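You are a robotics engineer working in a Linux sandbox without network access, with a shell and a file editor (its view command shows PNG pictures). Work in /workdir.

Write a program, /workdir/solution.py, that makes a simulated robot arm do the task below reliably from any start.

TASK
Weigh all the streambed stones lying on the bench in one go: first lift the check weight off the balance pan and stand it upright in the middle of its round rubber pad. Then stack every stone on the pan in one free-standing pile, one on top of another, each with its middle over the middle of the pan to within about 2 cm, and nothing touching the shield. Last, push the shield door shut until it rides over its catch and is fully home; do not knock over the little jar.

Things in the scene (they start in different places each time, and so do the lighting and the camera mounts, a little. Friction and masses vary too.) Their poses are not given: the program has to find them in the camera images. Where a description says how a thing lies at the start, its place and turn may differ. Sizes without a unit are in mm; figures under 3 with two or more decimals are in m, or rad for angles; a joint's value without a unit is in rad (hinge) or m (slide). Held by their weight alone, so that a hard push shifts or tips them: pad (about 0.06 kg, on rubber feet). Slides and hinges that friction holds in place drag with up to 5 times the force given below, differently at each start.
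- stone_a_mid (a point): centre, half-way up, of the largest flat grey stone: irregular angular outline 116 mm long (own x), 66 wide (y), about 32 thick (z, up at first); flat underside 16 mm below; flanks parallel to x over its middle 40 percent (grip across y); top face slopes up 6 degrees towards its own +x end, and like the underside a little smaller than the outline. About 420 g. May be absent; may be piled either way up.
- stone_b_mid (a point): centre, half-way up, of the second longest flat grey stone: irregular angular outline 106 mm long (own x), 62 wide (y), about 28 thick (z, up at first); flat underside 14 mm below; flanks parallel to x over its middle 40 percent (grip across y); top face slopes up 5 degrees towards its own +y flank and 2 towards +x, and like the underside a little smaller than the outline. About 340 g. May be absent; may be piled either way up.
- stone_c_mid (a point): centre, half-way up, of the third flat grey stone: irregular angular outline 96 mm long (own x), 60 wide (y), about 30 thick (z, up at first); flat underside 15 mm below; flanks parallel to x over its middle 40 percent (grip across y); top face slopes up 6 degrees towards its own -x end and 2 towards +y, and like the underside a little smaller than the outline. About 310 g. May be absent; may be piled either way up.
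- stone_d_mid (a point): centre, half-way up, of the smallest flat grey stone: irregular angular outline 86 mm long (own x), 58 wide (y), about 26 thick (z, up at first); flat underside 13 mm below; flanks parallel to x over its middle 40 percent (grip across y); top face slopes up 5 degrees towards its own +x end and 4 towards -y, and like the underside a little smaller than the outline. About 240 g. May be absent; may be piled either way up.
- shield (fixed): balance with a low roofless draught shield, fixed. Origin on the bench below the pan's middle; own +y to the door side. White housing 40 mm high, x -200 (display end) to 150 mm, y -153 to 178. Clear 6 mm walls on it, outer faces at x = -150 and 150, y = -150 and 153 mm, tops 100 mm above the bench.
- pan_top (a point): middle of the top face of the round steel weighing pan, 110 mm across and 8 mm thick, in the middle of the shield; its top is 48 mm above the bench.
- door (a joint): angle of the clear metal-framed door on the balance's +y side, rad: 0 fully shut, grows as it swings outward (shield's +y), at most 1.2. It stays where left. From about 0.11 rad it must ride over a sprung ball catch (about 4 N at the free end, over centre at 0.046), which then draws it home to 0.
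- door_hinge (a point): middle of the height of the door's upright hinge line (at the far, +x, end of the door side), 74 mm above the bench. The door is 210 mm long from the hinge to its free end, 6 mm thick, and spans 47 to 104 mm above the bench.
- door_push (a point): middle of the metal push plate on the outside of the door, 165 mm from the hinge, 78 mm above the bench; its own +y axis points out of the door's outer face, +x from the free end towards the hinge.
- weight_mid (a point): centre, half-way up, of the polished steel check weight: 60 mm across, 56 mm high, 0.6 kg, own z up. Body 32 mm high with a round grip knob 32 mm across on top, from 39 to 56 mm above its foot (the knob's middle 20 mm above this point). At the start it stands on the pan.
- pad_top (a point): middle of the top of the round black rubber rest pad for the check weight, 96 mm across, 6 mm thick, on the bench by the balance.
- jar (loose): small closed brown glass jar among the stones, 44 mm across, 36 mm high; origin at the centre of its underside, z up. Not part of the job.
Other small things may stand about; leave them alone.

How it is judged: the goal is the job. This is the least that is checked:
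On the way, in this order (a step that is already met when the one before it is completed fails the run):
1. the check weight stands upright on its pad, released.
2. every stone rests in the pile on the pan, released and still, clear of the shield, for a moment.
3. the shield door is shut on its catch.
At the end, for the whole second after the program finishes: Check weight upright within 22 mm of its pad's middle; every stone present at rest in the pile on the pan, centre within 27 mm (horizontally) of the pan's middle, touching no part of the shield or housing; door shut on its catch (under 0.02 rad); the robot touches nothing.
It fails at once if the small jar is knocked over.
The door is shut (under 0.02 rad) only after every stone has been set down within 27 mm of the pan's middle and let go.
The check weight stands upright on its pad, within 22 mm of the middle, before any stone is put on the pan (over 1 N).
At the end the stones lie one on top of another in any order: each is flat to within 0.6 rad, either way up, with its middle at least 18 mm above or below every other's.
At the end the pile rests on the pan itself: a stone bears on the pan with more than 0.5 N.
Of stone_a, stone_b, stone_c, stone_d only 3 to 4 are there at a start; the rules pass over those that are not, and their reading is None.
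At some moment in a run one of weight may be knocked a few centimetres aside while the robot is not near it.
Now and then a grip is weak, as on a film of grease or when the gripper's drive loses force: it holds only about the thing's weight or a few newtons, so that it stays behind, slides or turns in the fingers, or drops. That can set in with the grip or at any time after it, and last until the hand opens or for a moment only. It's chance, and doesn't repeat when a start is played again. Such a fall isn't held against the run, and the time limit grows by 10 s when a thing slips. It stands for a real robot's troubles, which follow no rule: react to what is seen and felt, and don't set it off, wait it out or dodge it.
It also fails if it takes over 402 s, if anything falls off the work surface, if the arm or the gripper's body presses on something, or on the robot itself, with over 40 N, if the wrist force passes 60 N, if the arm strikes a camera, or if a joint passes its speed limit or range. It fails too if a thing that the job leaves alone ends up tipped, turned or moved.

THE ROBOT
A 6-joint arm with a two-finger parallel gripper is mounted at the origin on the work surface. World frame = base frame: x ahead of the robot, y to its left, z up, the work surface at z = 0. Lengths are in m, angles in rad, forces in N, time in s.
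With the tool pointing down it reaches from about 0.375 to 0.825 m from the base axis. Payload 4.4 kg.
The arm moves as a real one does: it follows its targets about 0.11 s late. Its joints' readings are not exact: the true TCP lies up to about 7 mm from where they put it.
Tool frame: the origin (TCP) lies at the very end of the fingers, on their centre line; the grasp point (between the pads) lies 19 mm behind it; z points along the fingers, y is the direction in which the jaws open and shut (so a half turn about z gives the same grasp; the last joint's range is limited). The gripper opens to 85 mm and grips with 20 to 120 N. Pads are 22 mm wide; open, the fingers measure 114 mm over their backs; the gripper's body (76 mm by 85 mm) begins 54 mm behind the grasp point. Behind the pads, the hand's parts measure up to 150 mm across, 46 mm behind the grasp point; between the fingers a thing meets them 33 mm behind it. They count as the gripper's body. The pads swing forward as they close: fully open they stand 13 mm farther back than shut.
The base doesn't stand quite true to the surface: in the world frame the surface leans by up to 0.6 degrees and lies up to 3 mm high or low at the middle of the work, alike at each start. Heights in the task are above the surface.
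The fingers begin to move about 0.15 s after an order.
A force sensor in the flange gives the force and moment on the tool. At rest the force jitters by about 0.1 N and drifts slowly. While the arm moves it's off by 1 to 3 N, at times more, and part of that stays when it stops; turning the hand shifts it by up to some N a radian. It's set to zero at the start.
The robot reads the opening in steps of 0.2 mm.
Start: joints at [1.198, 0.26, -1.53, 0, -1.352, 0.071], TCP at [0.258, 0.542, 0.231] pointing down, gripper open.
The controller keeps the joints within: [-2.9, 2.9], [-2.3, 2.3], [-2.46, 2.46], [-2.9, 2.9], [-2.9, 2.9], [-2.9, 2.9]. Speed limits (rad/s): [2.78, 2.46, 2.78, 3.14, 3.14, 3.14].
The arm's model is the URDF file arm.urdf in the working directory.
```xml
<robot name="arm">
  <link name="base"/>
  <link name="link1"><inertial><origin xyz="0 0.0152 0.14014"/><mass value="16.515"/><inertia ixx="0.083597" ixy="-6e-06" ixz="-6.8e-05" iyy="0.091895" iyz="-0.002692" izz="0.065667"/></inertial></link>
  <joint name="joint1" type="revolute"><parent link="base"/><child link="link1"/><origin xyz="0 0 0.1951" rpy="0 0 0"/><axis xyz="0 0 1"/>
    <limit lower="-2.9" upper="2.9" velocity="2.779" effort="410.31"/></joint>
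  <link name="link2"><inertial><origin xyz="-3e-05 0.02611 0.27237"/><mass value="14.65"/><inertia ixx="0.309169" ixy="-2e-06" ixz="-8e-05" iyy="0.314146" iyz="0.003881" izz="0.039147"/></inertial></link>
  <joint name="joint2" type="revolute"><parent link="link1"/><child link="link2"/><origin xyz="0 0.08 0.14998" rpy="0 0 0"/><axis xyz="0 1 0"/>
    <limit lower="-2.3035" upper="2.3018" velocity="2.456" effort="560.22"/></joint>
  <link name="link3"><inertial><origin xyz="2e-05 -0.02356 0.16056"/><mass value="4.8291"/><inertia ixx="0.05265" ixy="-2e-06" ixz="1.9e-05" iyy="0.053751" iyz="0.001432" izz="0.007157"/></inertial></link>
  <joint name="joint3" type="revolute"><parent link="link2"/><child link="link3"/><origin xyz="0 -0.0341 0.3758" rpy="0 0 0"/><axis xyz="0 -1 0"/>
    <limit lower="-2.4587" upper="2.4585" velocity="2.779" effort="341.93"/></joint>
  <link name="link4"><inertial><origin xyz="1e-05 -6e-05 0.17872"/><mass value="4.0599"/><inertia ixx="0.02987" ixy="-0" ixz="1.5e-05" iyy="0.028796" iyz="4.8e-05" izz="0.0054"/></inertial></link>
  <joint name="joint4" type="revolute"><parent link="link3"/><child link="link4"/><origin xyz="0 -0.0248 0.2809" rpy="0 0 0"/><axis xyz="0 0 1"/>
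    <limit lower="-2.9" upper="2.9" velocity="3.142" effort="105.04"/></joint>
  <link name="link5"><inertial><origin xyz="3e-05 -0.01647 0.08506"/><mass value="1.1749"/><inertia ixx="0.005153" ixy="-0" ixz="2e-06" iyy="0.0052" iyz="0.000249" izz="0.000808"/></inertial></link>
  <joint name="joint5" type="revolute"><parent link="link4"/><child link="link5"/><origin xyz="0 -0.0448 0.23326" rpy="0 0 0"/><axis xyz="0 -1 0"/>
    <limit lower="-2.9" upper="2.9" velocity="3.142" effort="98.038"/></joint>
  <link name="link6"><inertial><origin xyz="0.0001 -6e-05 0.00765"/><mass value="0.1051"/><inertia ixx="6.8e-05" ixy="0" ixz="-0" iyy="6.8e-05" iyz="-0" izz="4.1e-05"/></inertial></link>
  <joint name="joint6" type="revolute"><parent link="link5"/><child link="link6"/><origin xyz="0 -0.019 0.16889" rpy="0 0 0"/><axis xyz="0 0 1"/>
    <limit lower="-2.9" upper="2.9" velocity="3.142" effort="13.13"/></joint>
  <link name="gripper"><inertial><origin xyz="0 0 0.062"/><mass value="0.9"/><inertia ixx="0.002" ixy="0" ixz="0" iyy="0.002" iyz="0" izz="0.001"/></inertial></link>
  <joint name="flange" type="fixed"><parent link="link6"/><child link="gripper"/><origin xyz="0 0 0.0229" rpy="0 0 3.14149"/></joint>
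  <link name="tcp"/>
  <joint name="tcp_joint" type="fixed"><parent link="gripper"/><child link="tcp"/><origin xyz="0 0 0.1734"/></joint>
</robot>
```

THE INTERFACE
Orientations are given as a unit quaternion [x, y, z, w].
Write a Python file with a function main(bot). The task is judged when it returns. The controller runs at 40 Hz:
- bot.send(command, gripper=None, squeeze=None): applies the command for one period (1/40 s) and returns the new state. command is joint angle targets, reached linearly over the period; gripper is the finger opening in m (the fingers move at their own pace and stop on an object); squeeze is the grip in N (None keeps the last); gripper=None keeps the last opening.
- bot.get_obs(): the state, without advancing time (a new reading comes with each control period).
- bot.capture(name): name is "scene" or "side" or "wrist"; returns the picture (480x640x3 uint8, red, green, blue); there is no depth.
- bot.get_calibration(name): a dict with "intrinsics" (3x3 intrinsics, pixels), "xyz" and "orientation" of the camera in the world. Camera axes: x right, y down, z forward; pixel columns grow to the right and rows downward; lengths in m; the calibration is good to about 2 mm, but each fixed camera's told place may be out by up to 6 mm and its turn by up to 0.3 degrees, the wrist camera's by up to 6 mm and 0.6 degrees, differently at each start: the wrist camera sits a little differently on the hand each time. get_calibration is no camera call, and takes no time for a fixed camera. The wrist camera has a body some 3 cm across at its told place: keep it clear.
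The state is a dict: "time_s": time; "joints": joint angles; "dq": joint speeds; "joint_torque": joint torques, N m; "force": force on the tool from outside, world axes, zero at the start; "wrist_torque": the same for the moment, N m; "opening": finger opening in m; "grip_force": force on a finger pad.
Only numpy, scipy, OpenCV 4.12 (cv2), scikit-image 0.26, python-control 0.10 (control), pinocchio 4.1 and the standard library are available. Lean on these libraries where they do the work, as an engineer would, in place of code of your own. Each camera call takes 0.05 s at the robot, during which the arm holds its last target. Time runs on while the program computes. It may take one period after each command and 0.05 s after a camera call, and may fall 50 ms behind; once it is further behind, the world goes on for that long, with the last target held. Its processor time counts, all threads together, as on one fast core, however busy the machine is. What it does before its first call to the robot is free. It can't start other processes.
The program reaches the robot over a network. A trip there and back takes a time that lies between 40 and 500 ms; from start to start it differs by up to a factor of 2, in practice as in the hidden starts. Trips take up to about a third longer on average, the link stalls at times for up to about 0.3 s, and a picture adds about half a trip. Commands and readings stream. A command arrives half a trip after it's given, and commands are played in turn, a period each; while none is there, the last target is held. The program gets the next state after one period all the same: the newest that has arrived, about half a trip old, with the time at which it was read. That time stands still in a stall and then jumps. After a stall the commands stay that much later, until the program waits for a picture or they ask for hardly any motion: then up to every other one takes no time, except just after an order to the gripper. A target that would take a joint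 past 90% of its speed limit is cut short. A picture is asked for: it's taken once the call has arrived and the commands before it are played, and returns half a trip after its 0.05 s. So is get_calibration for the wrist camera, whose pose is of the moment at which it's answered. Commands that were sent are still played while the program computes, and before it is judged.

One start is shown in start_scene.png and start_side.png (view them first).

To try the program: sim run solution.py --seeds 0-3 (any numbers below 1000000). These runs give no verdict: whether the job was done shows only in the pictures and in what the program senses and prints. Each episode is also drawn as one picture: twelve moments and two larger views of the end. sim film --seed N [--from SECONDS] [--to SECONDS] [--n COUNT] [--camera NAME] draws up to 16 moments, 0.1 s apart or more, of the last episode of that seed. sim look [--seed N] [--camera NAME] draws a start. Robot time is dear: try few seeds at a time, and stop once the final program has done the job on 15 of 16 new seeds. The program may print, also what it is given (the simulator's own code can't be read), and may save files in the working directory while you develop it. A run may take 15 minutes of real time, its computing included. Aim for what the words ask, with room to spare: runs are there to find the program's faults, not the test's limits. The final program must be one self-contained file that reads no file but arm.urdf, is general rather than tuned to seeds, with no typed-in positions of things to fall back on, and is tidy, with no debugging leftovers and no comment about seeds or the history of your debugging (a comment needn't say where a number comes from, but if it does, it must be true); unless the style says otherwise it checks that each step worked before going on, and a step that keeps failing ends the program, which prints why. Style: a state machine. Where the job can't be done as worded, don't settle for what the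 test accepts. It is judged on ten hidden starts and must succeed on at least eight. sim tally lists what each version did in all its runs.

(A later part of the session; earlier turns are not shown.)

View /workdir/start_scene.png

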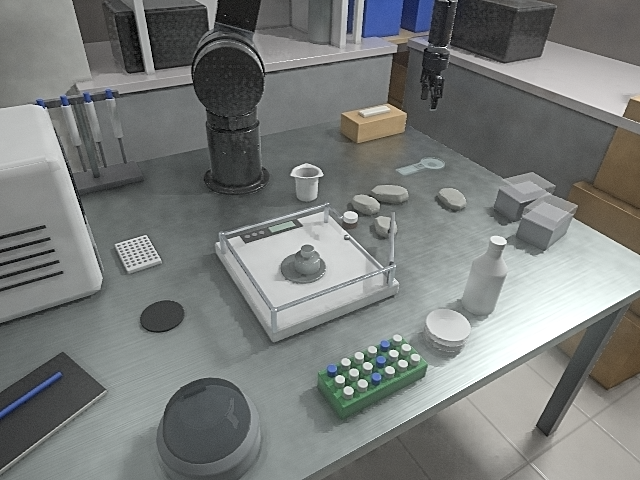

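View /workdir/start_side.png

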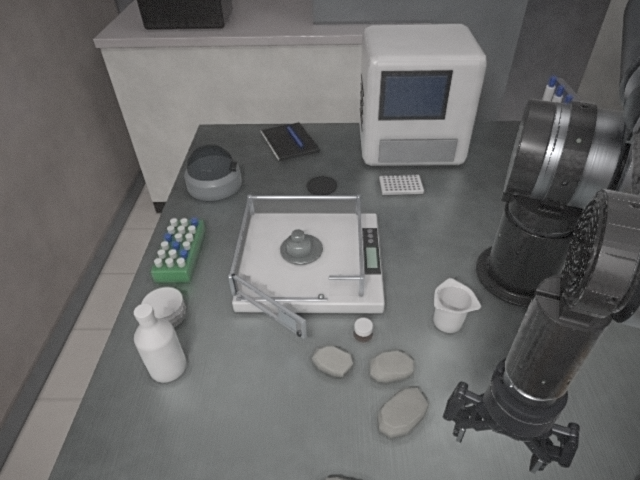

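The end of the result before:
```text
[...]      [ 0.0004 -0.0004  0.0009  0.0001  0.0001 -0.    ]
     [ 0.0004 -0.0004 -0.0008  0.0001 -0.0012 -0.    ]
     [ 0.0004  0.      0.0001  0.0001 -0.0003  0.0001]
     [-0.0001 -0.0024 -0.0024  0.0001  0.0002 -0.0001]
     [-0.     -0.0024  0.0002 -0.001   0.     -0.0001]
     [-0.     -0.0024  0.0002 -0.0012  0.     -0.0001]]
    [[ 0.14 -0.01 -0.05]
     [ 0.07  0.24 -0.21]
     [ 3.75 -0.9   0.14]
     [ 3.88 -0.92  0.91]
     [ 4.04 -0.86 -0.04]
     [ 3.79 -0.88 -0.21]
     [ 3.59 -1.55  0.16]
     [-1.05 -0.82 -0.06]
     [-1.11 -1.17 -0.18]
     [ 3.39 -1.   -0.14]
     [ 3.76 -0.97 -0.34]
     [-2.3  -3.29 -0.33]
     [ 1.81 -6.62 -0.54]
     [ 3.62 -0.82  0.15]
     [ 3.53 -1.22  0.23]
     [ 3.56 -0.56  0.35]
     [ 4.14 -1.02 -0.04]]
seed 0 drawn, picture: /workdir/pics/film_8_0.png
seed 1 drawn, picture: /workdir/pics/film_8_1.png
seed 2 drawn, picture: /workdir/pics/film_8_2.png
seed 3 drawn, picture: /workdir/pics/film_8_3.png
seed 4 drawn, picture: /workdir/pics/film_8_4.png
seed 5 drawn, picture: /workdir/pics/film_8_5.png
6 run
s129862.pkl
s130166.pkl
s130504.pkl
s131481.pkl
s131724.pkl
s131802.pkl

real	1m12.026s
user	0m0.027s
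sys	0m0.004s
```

```bash
cd /workdir/data; mv s129862.pkl s0.pkl; mv s130166.pkl s1.pkl; mv s131802.pkl s2.pkl; mv s131724.pkl s3.pkl; mv s131481.pkl s4.pkl; mv s130504.pkl s5.pkl; cd ..; python -c "
import cv2,numpy as np,pickle
D=[pickle.load(open(f'data/s{i}.pkl','rb')) for i in range(6)]
def mont(ims,n,f): cv2.imwrite(f,np.vstack([np.hstack(ims[i:i+n]) for i in range(0,len(ims),n)])[...,::-1])
mont([D[0][i]['im'] for i in range(2,14)],3,'m.png')
mont([D[s][i]['im'] for s in range(1,5) for i in (3,5,9)],3,'m2.png')
mont([D[s][15]['im'] for s in range(6)],3,'m3.png')
"
```

View /workdir/m.png

View /workdir/m2.png

View /workdir/m3.png

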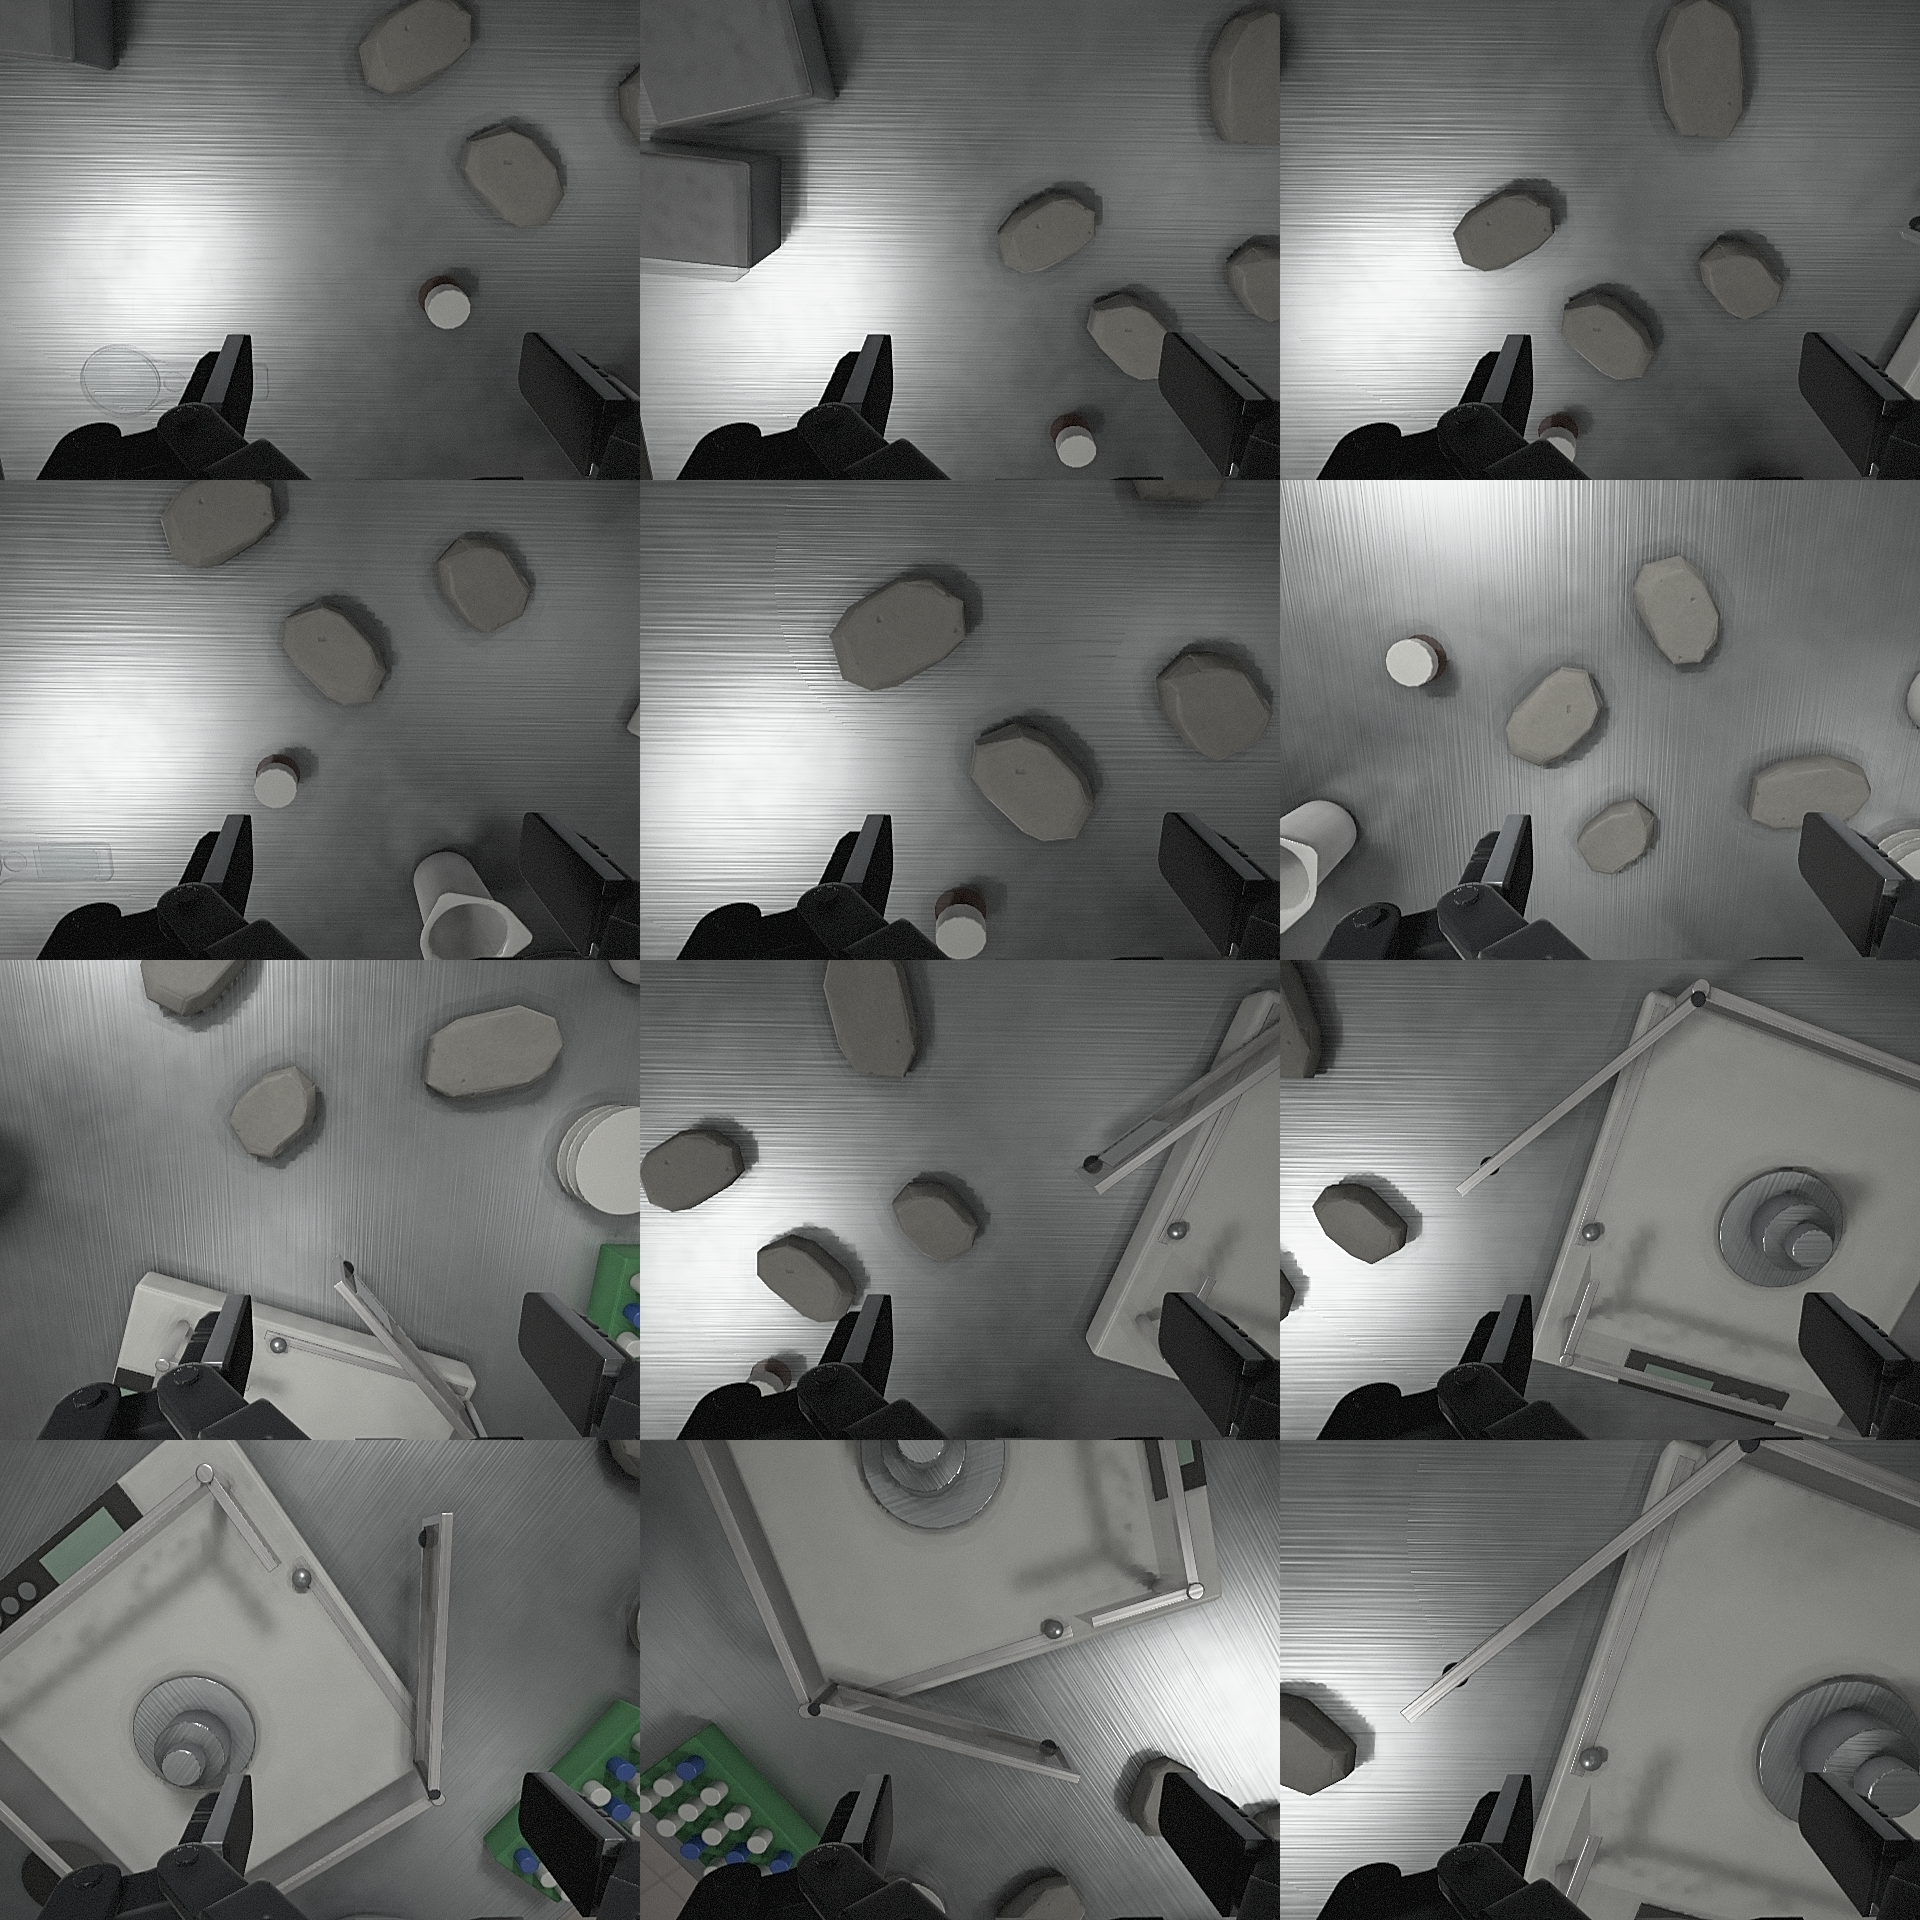

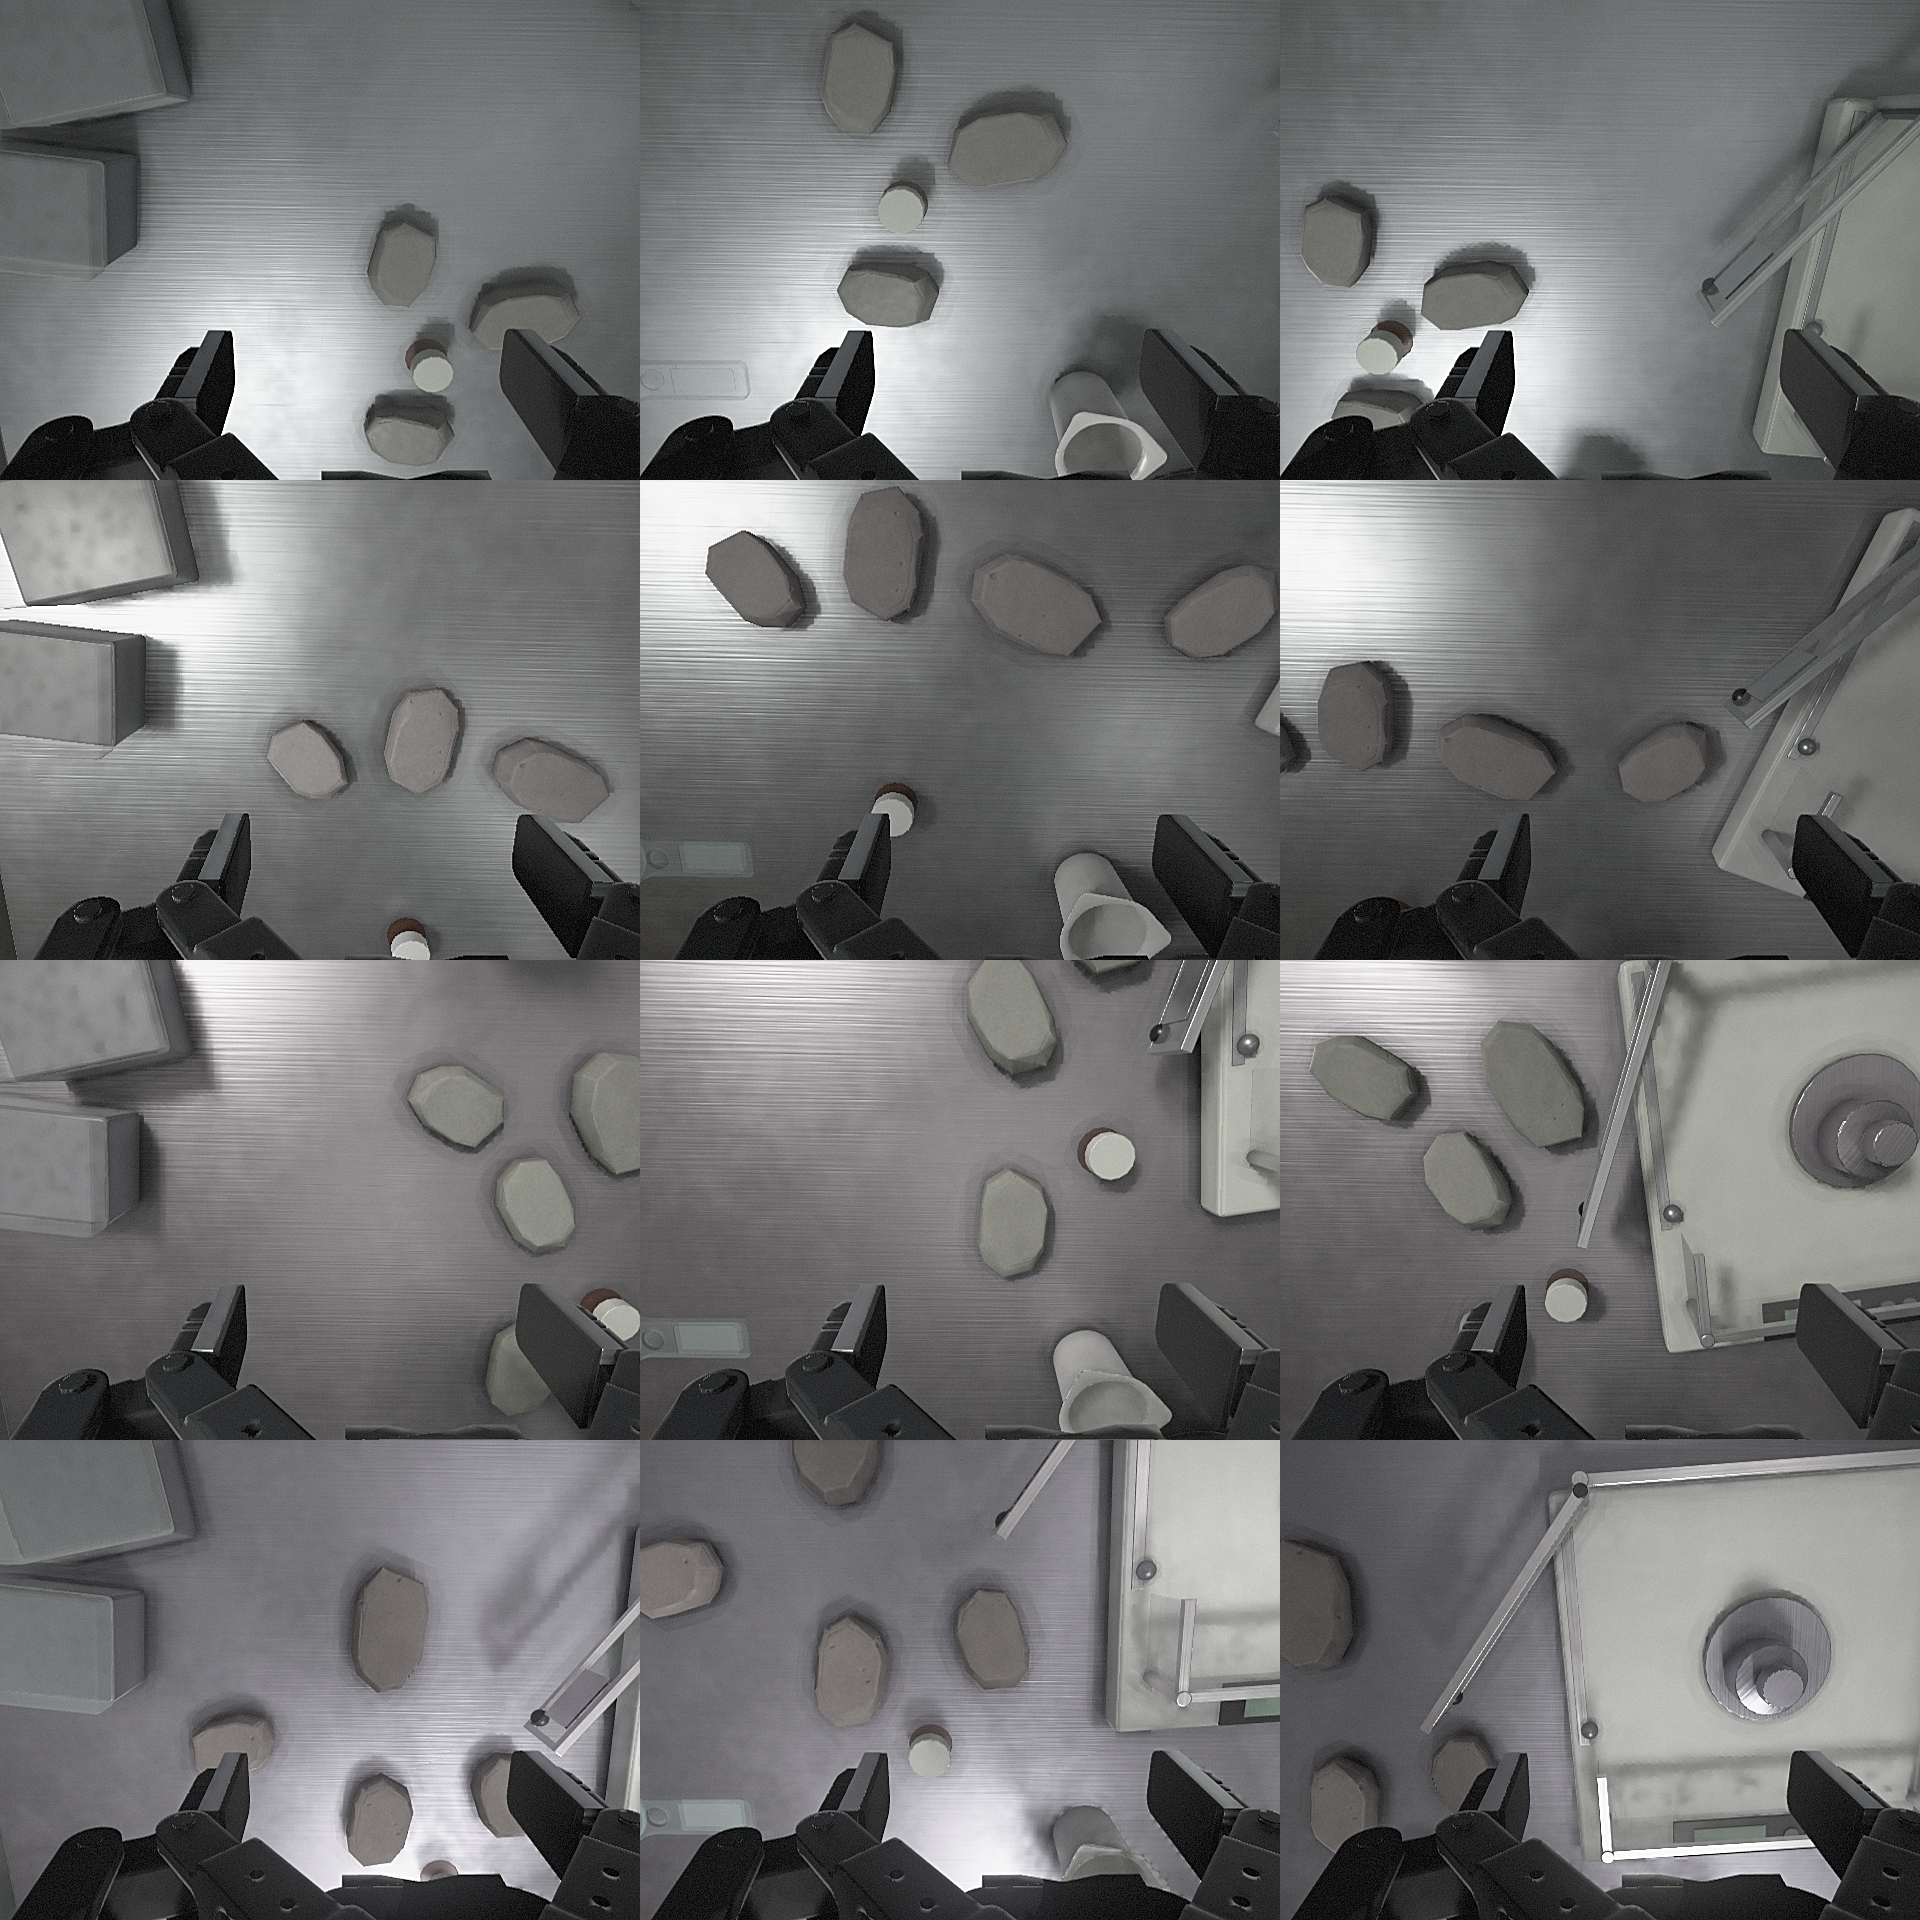

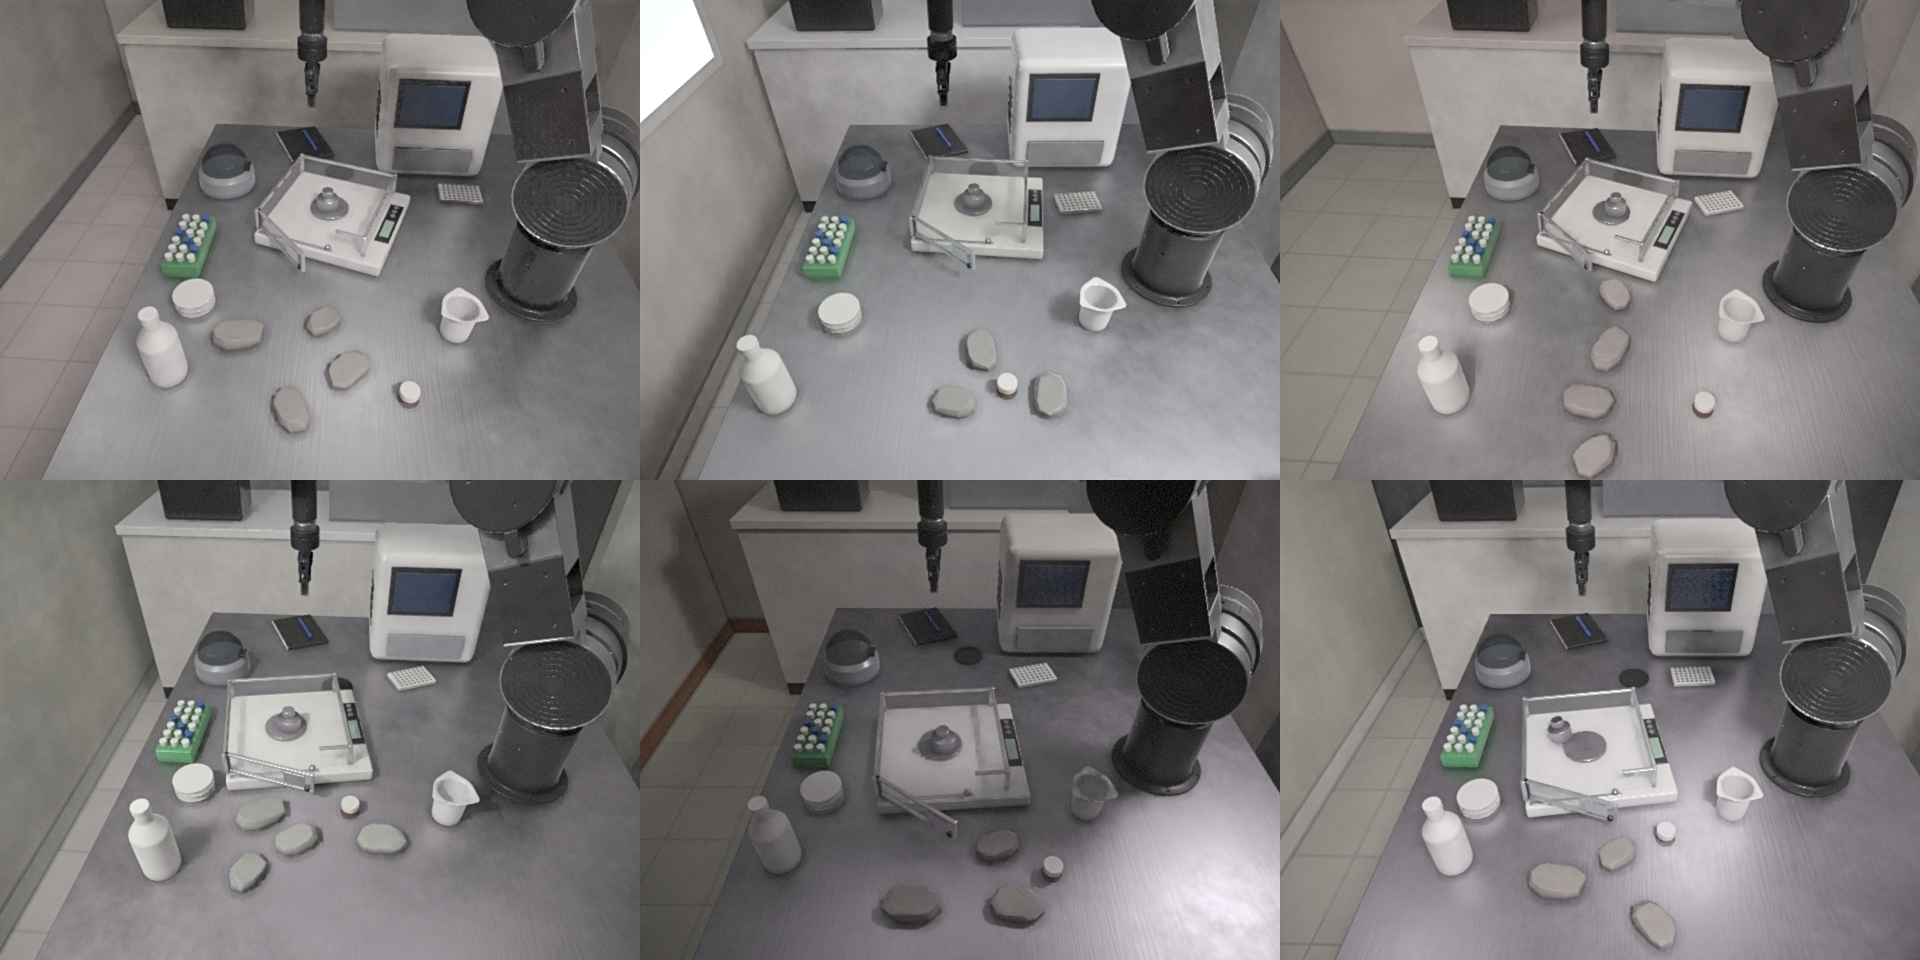

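```bash
cd /workdir; cat > u.py <<'E'
import cv2,numpy as np,pickle
np.set_printoptions(precision=4,suppress=True,linewidth=160)
D=[pickle.load(open(f'data/s{i}.pkl','rb')) for i in range(6)]
def mont(ims,n,f):
    ims=[cv2.cvtColor(i,cv2.COLOR_GRAY2RGB) if i.ndim==2 else i for i in ims]
    while len(ims)%n: ims.append(ims[0]*0)
    cv2.imwrite(f,np.vstack([np.hstack(ims[i:i+n]) for i in range(0,len(ims),n)])[...,::-1])
E
python -c "
from u import *
mont([D[5][i]['im'] for i in (9,10,11,12,13,14)]+[D[s][14]['im'] for s in (0,3,4)],3,'m.png')
def ch(im):
    f=cv2.GaussianBlur(im.astype(np.float32),(0,0),1.5)+8; l=np.log(f); l-=l.mean(2,keepdims=True); l-=np.median(l,axis=(0,1)); return np.clip(128+l*1500,0,255).astype(np.uint8)
mont([ch(D[s][i]['im']) for s in range(6) for i in (4,15)],4,'m2.png')
"
```

View /workdir/m.png

View /workdir/m2.png

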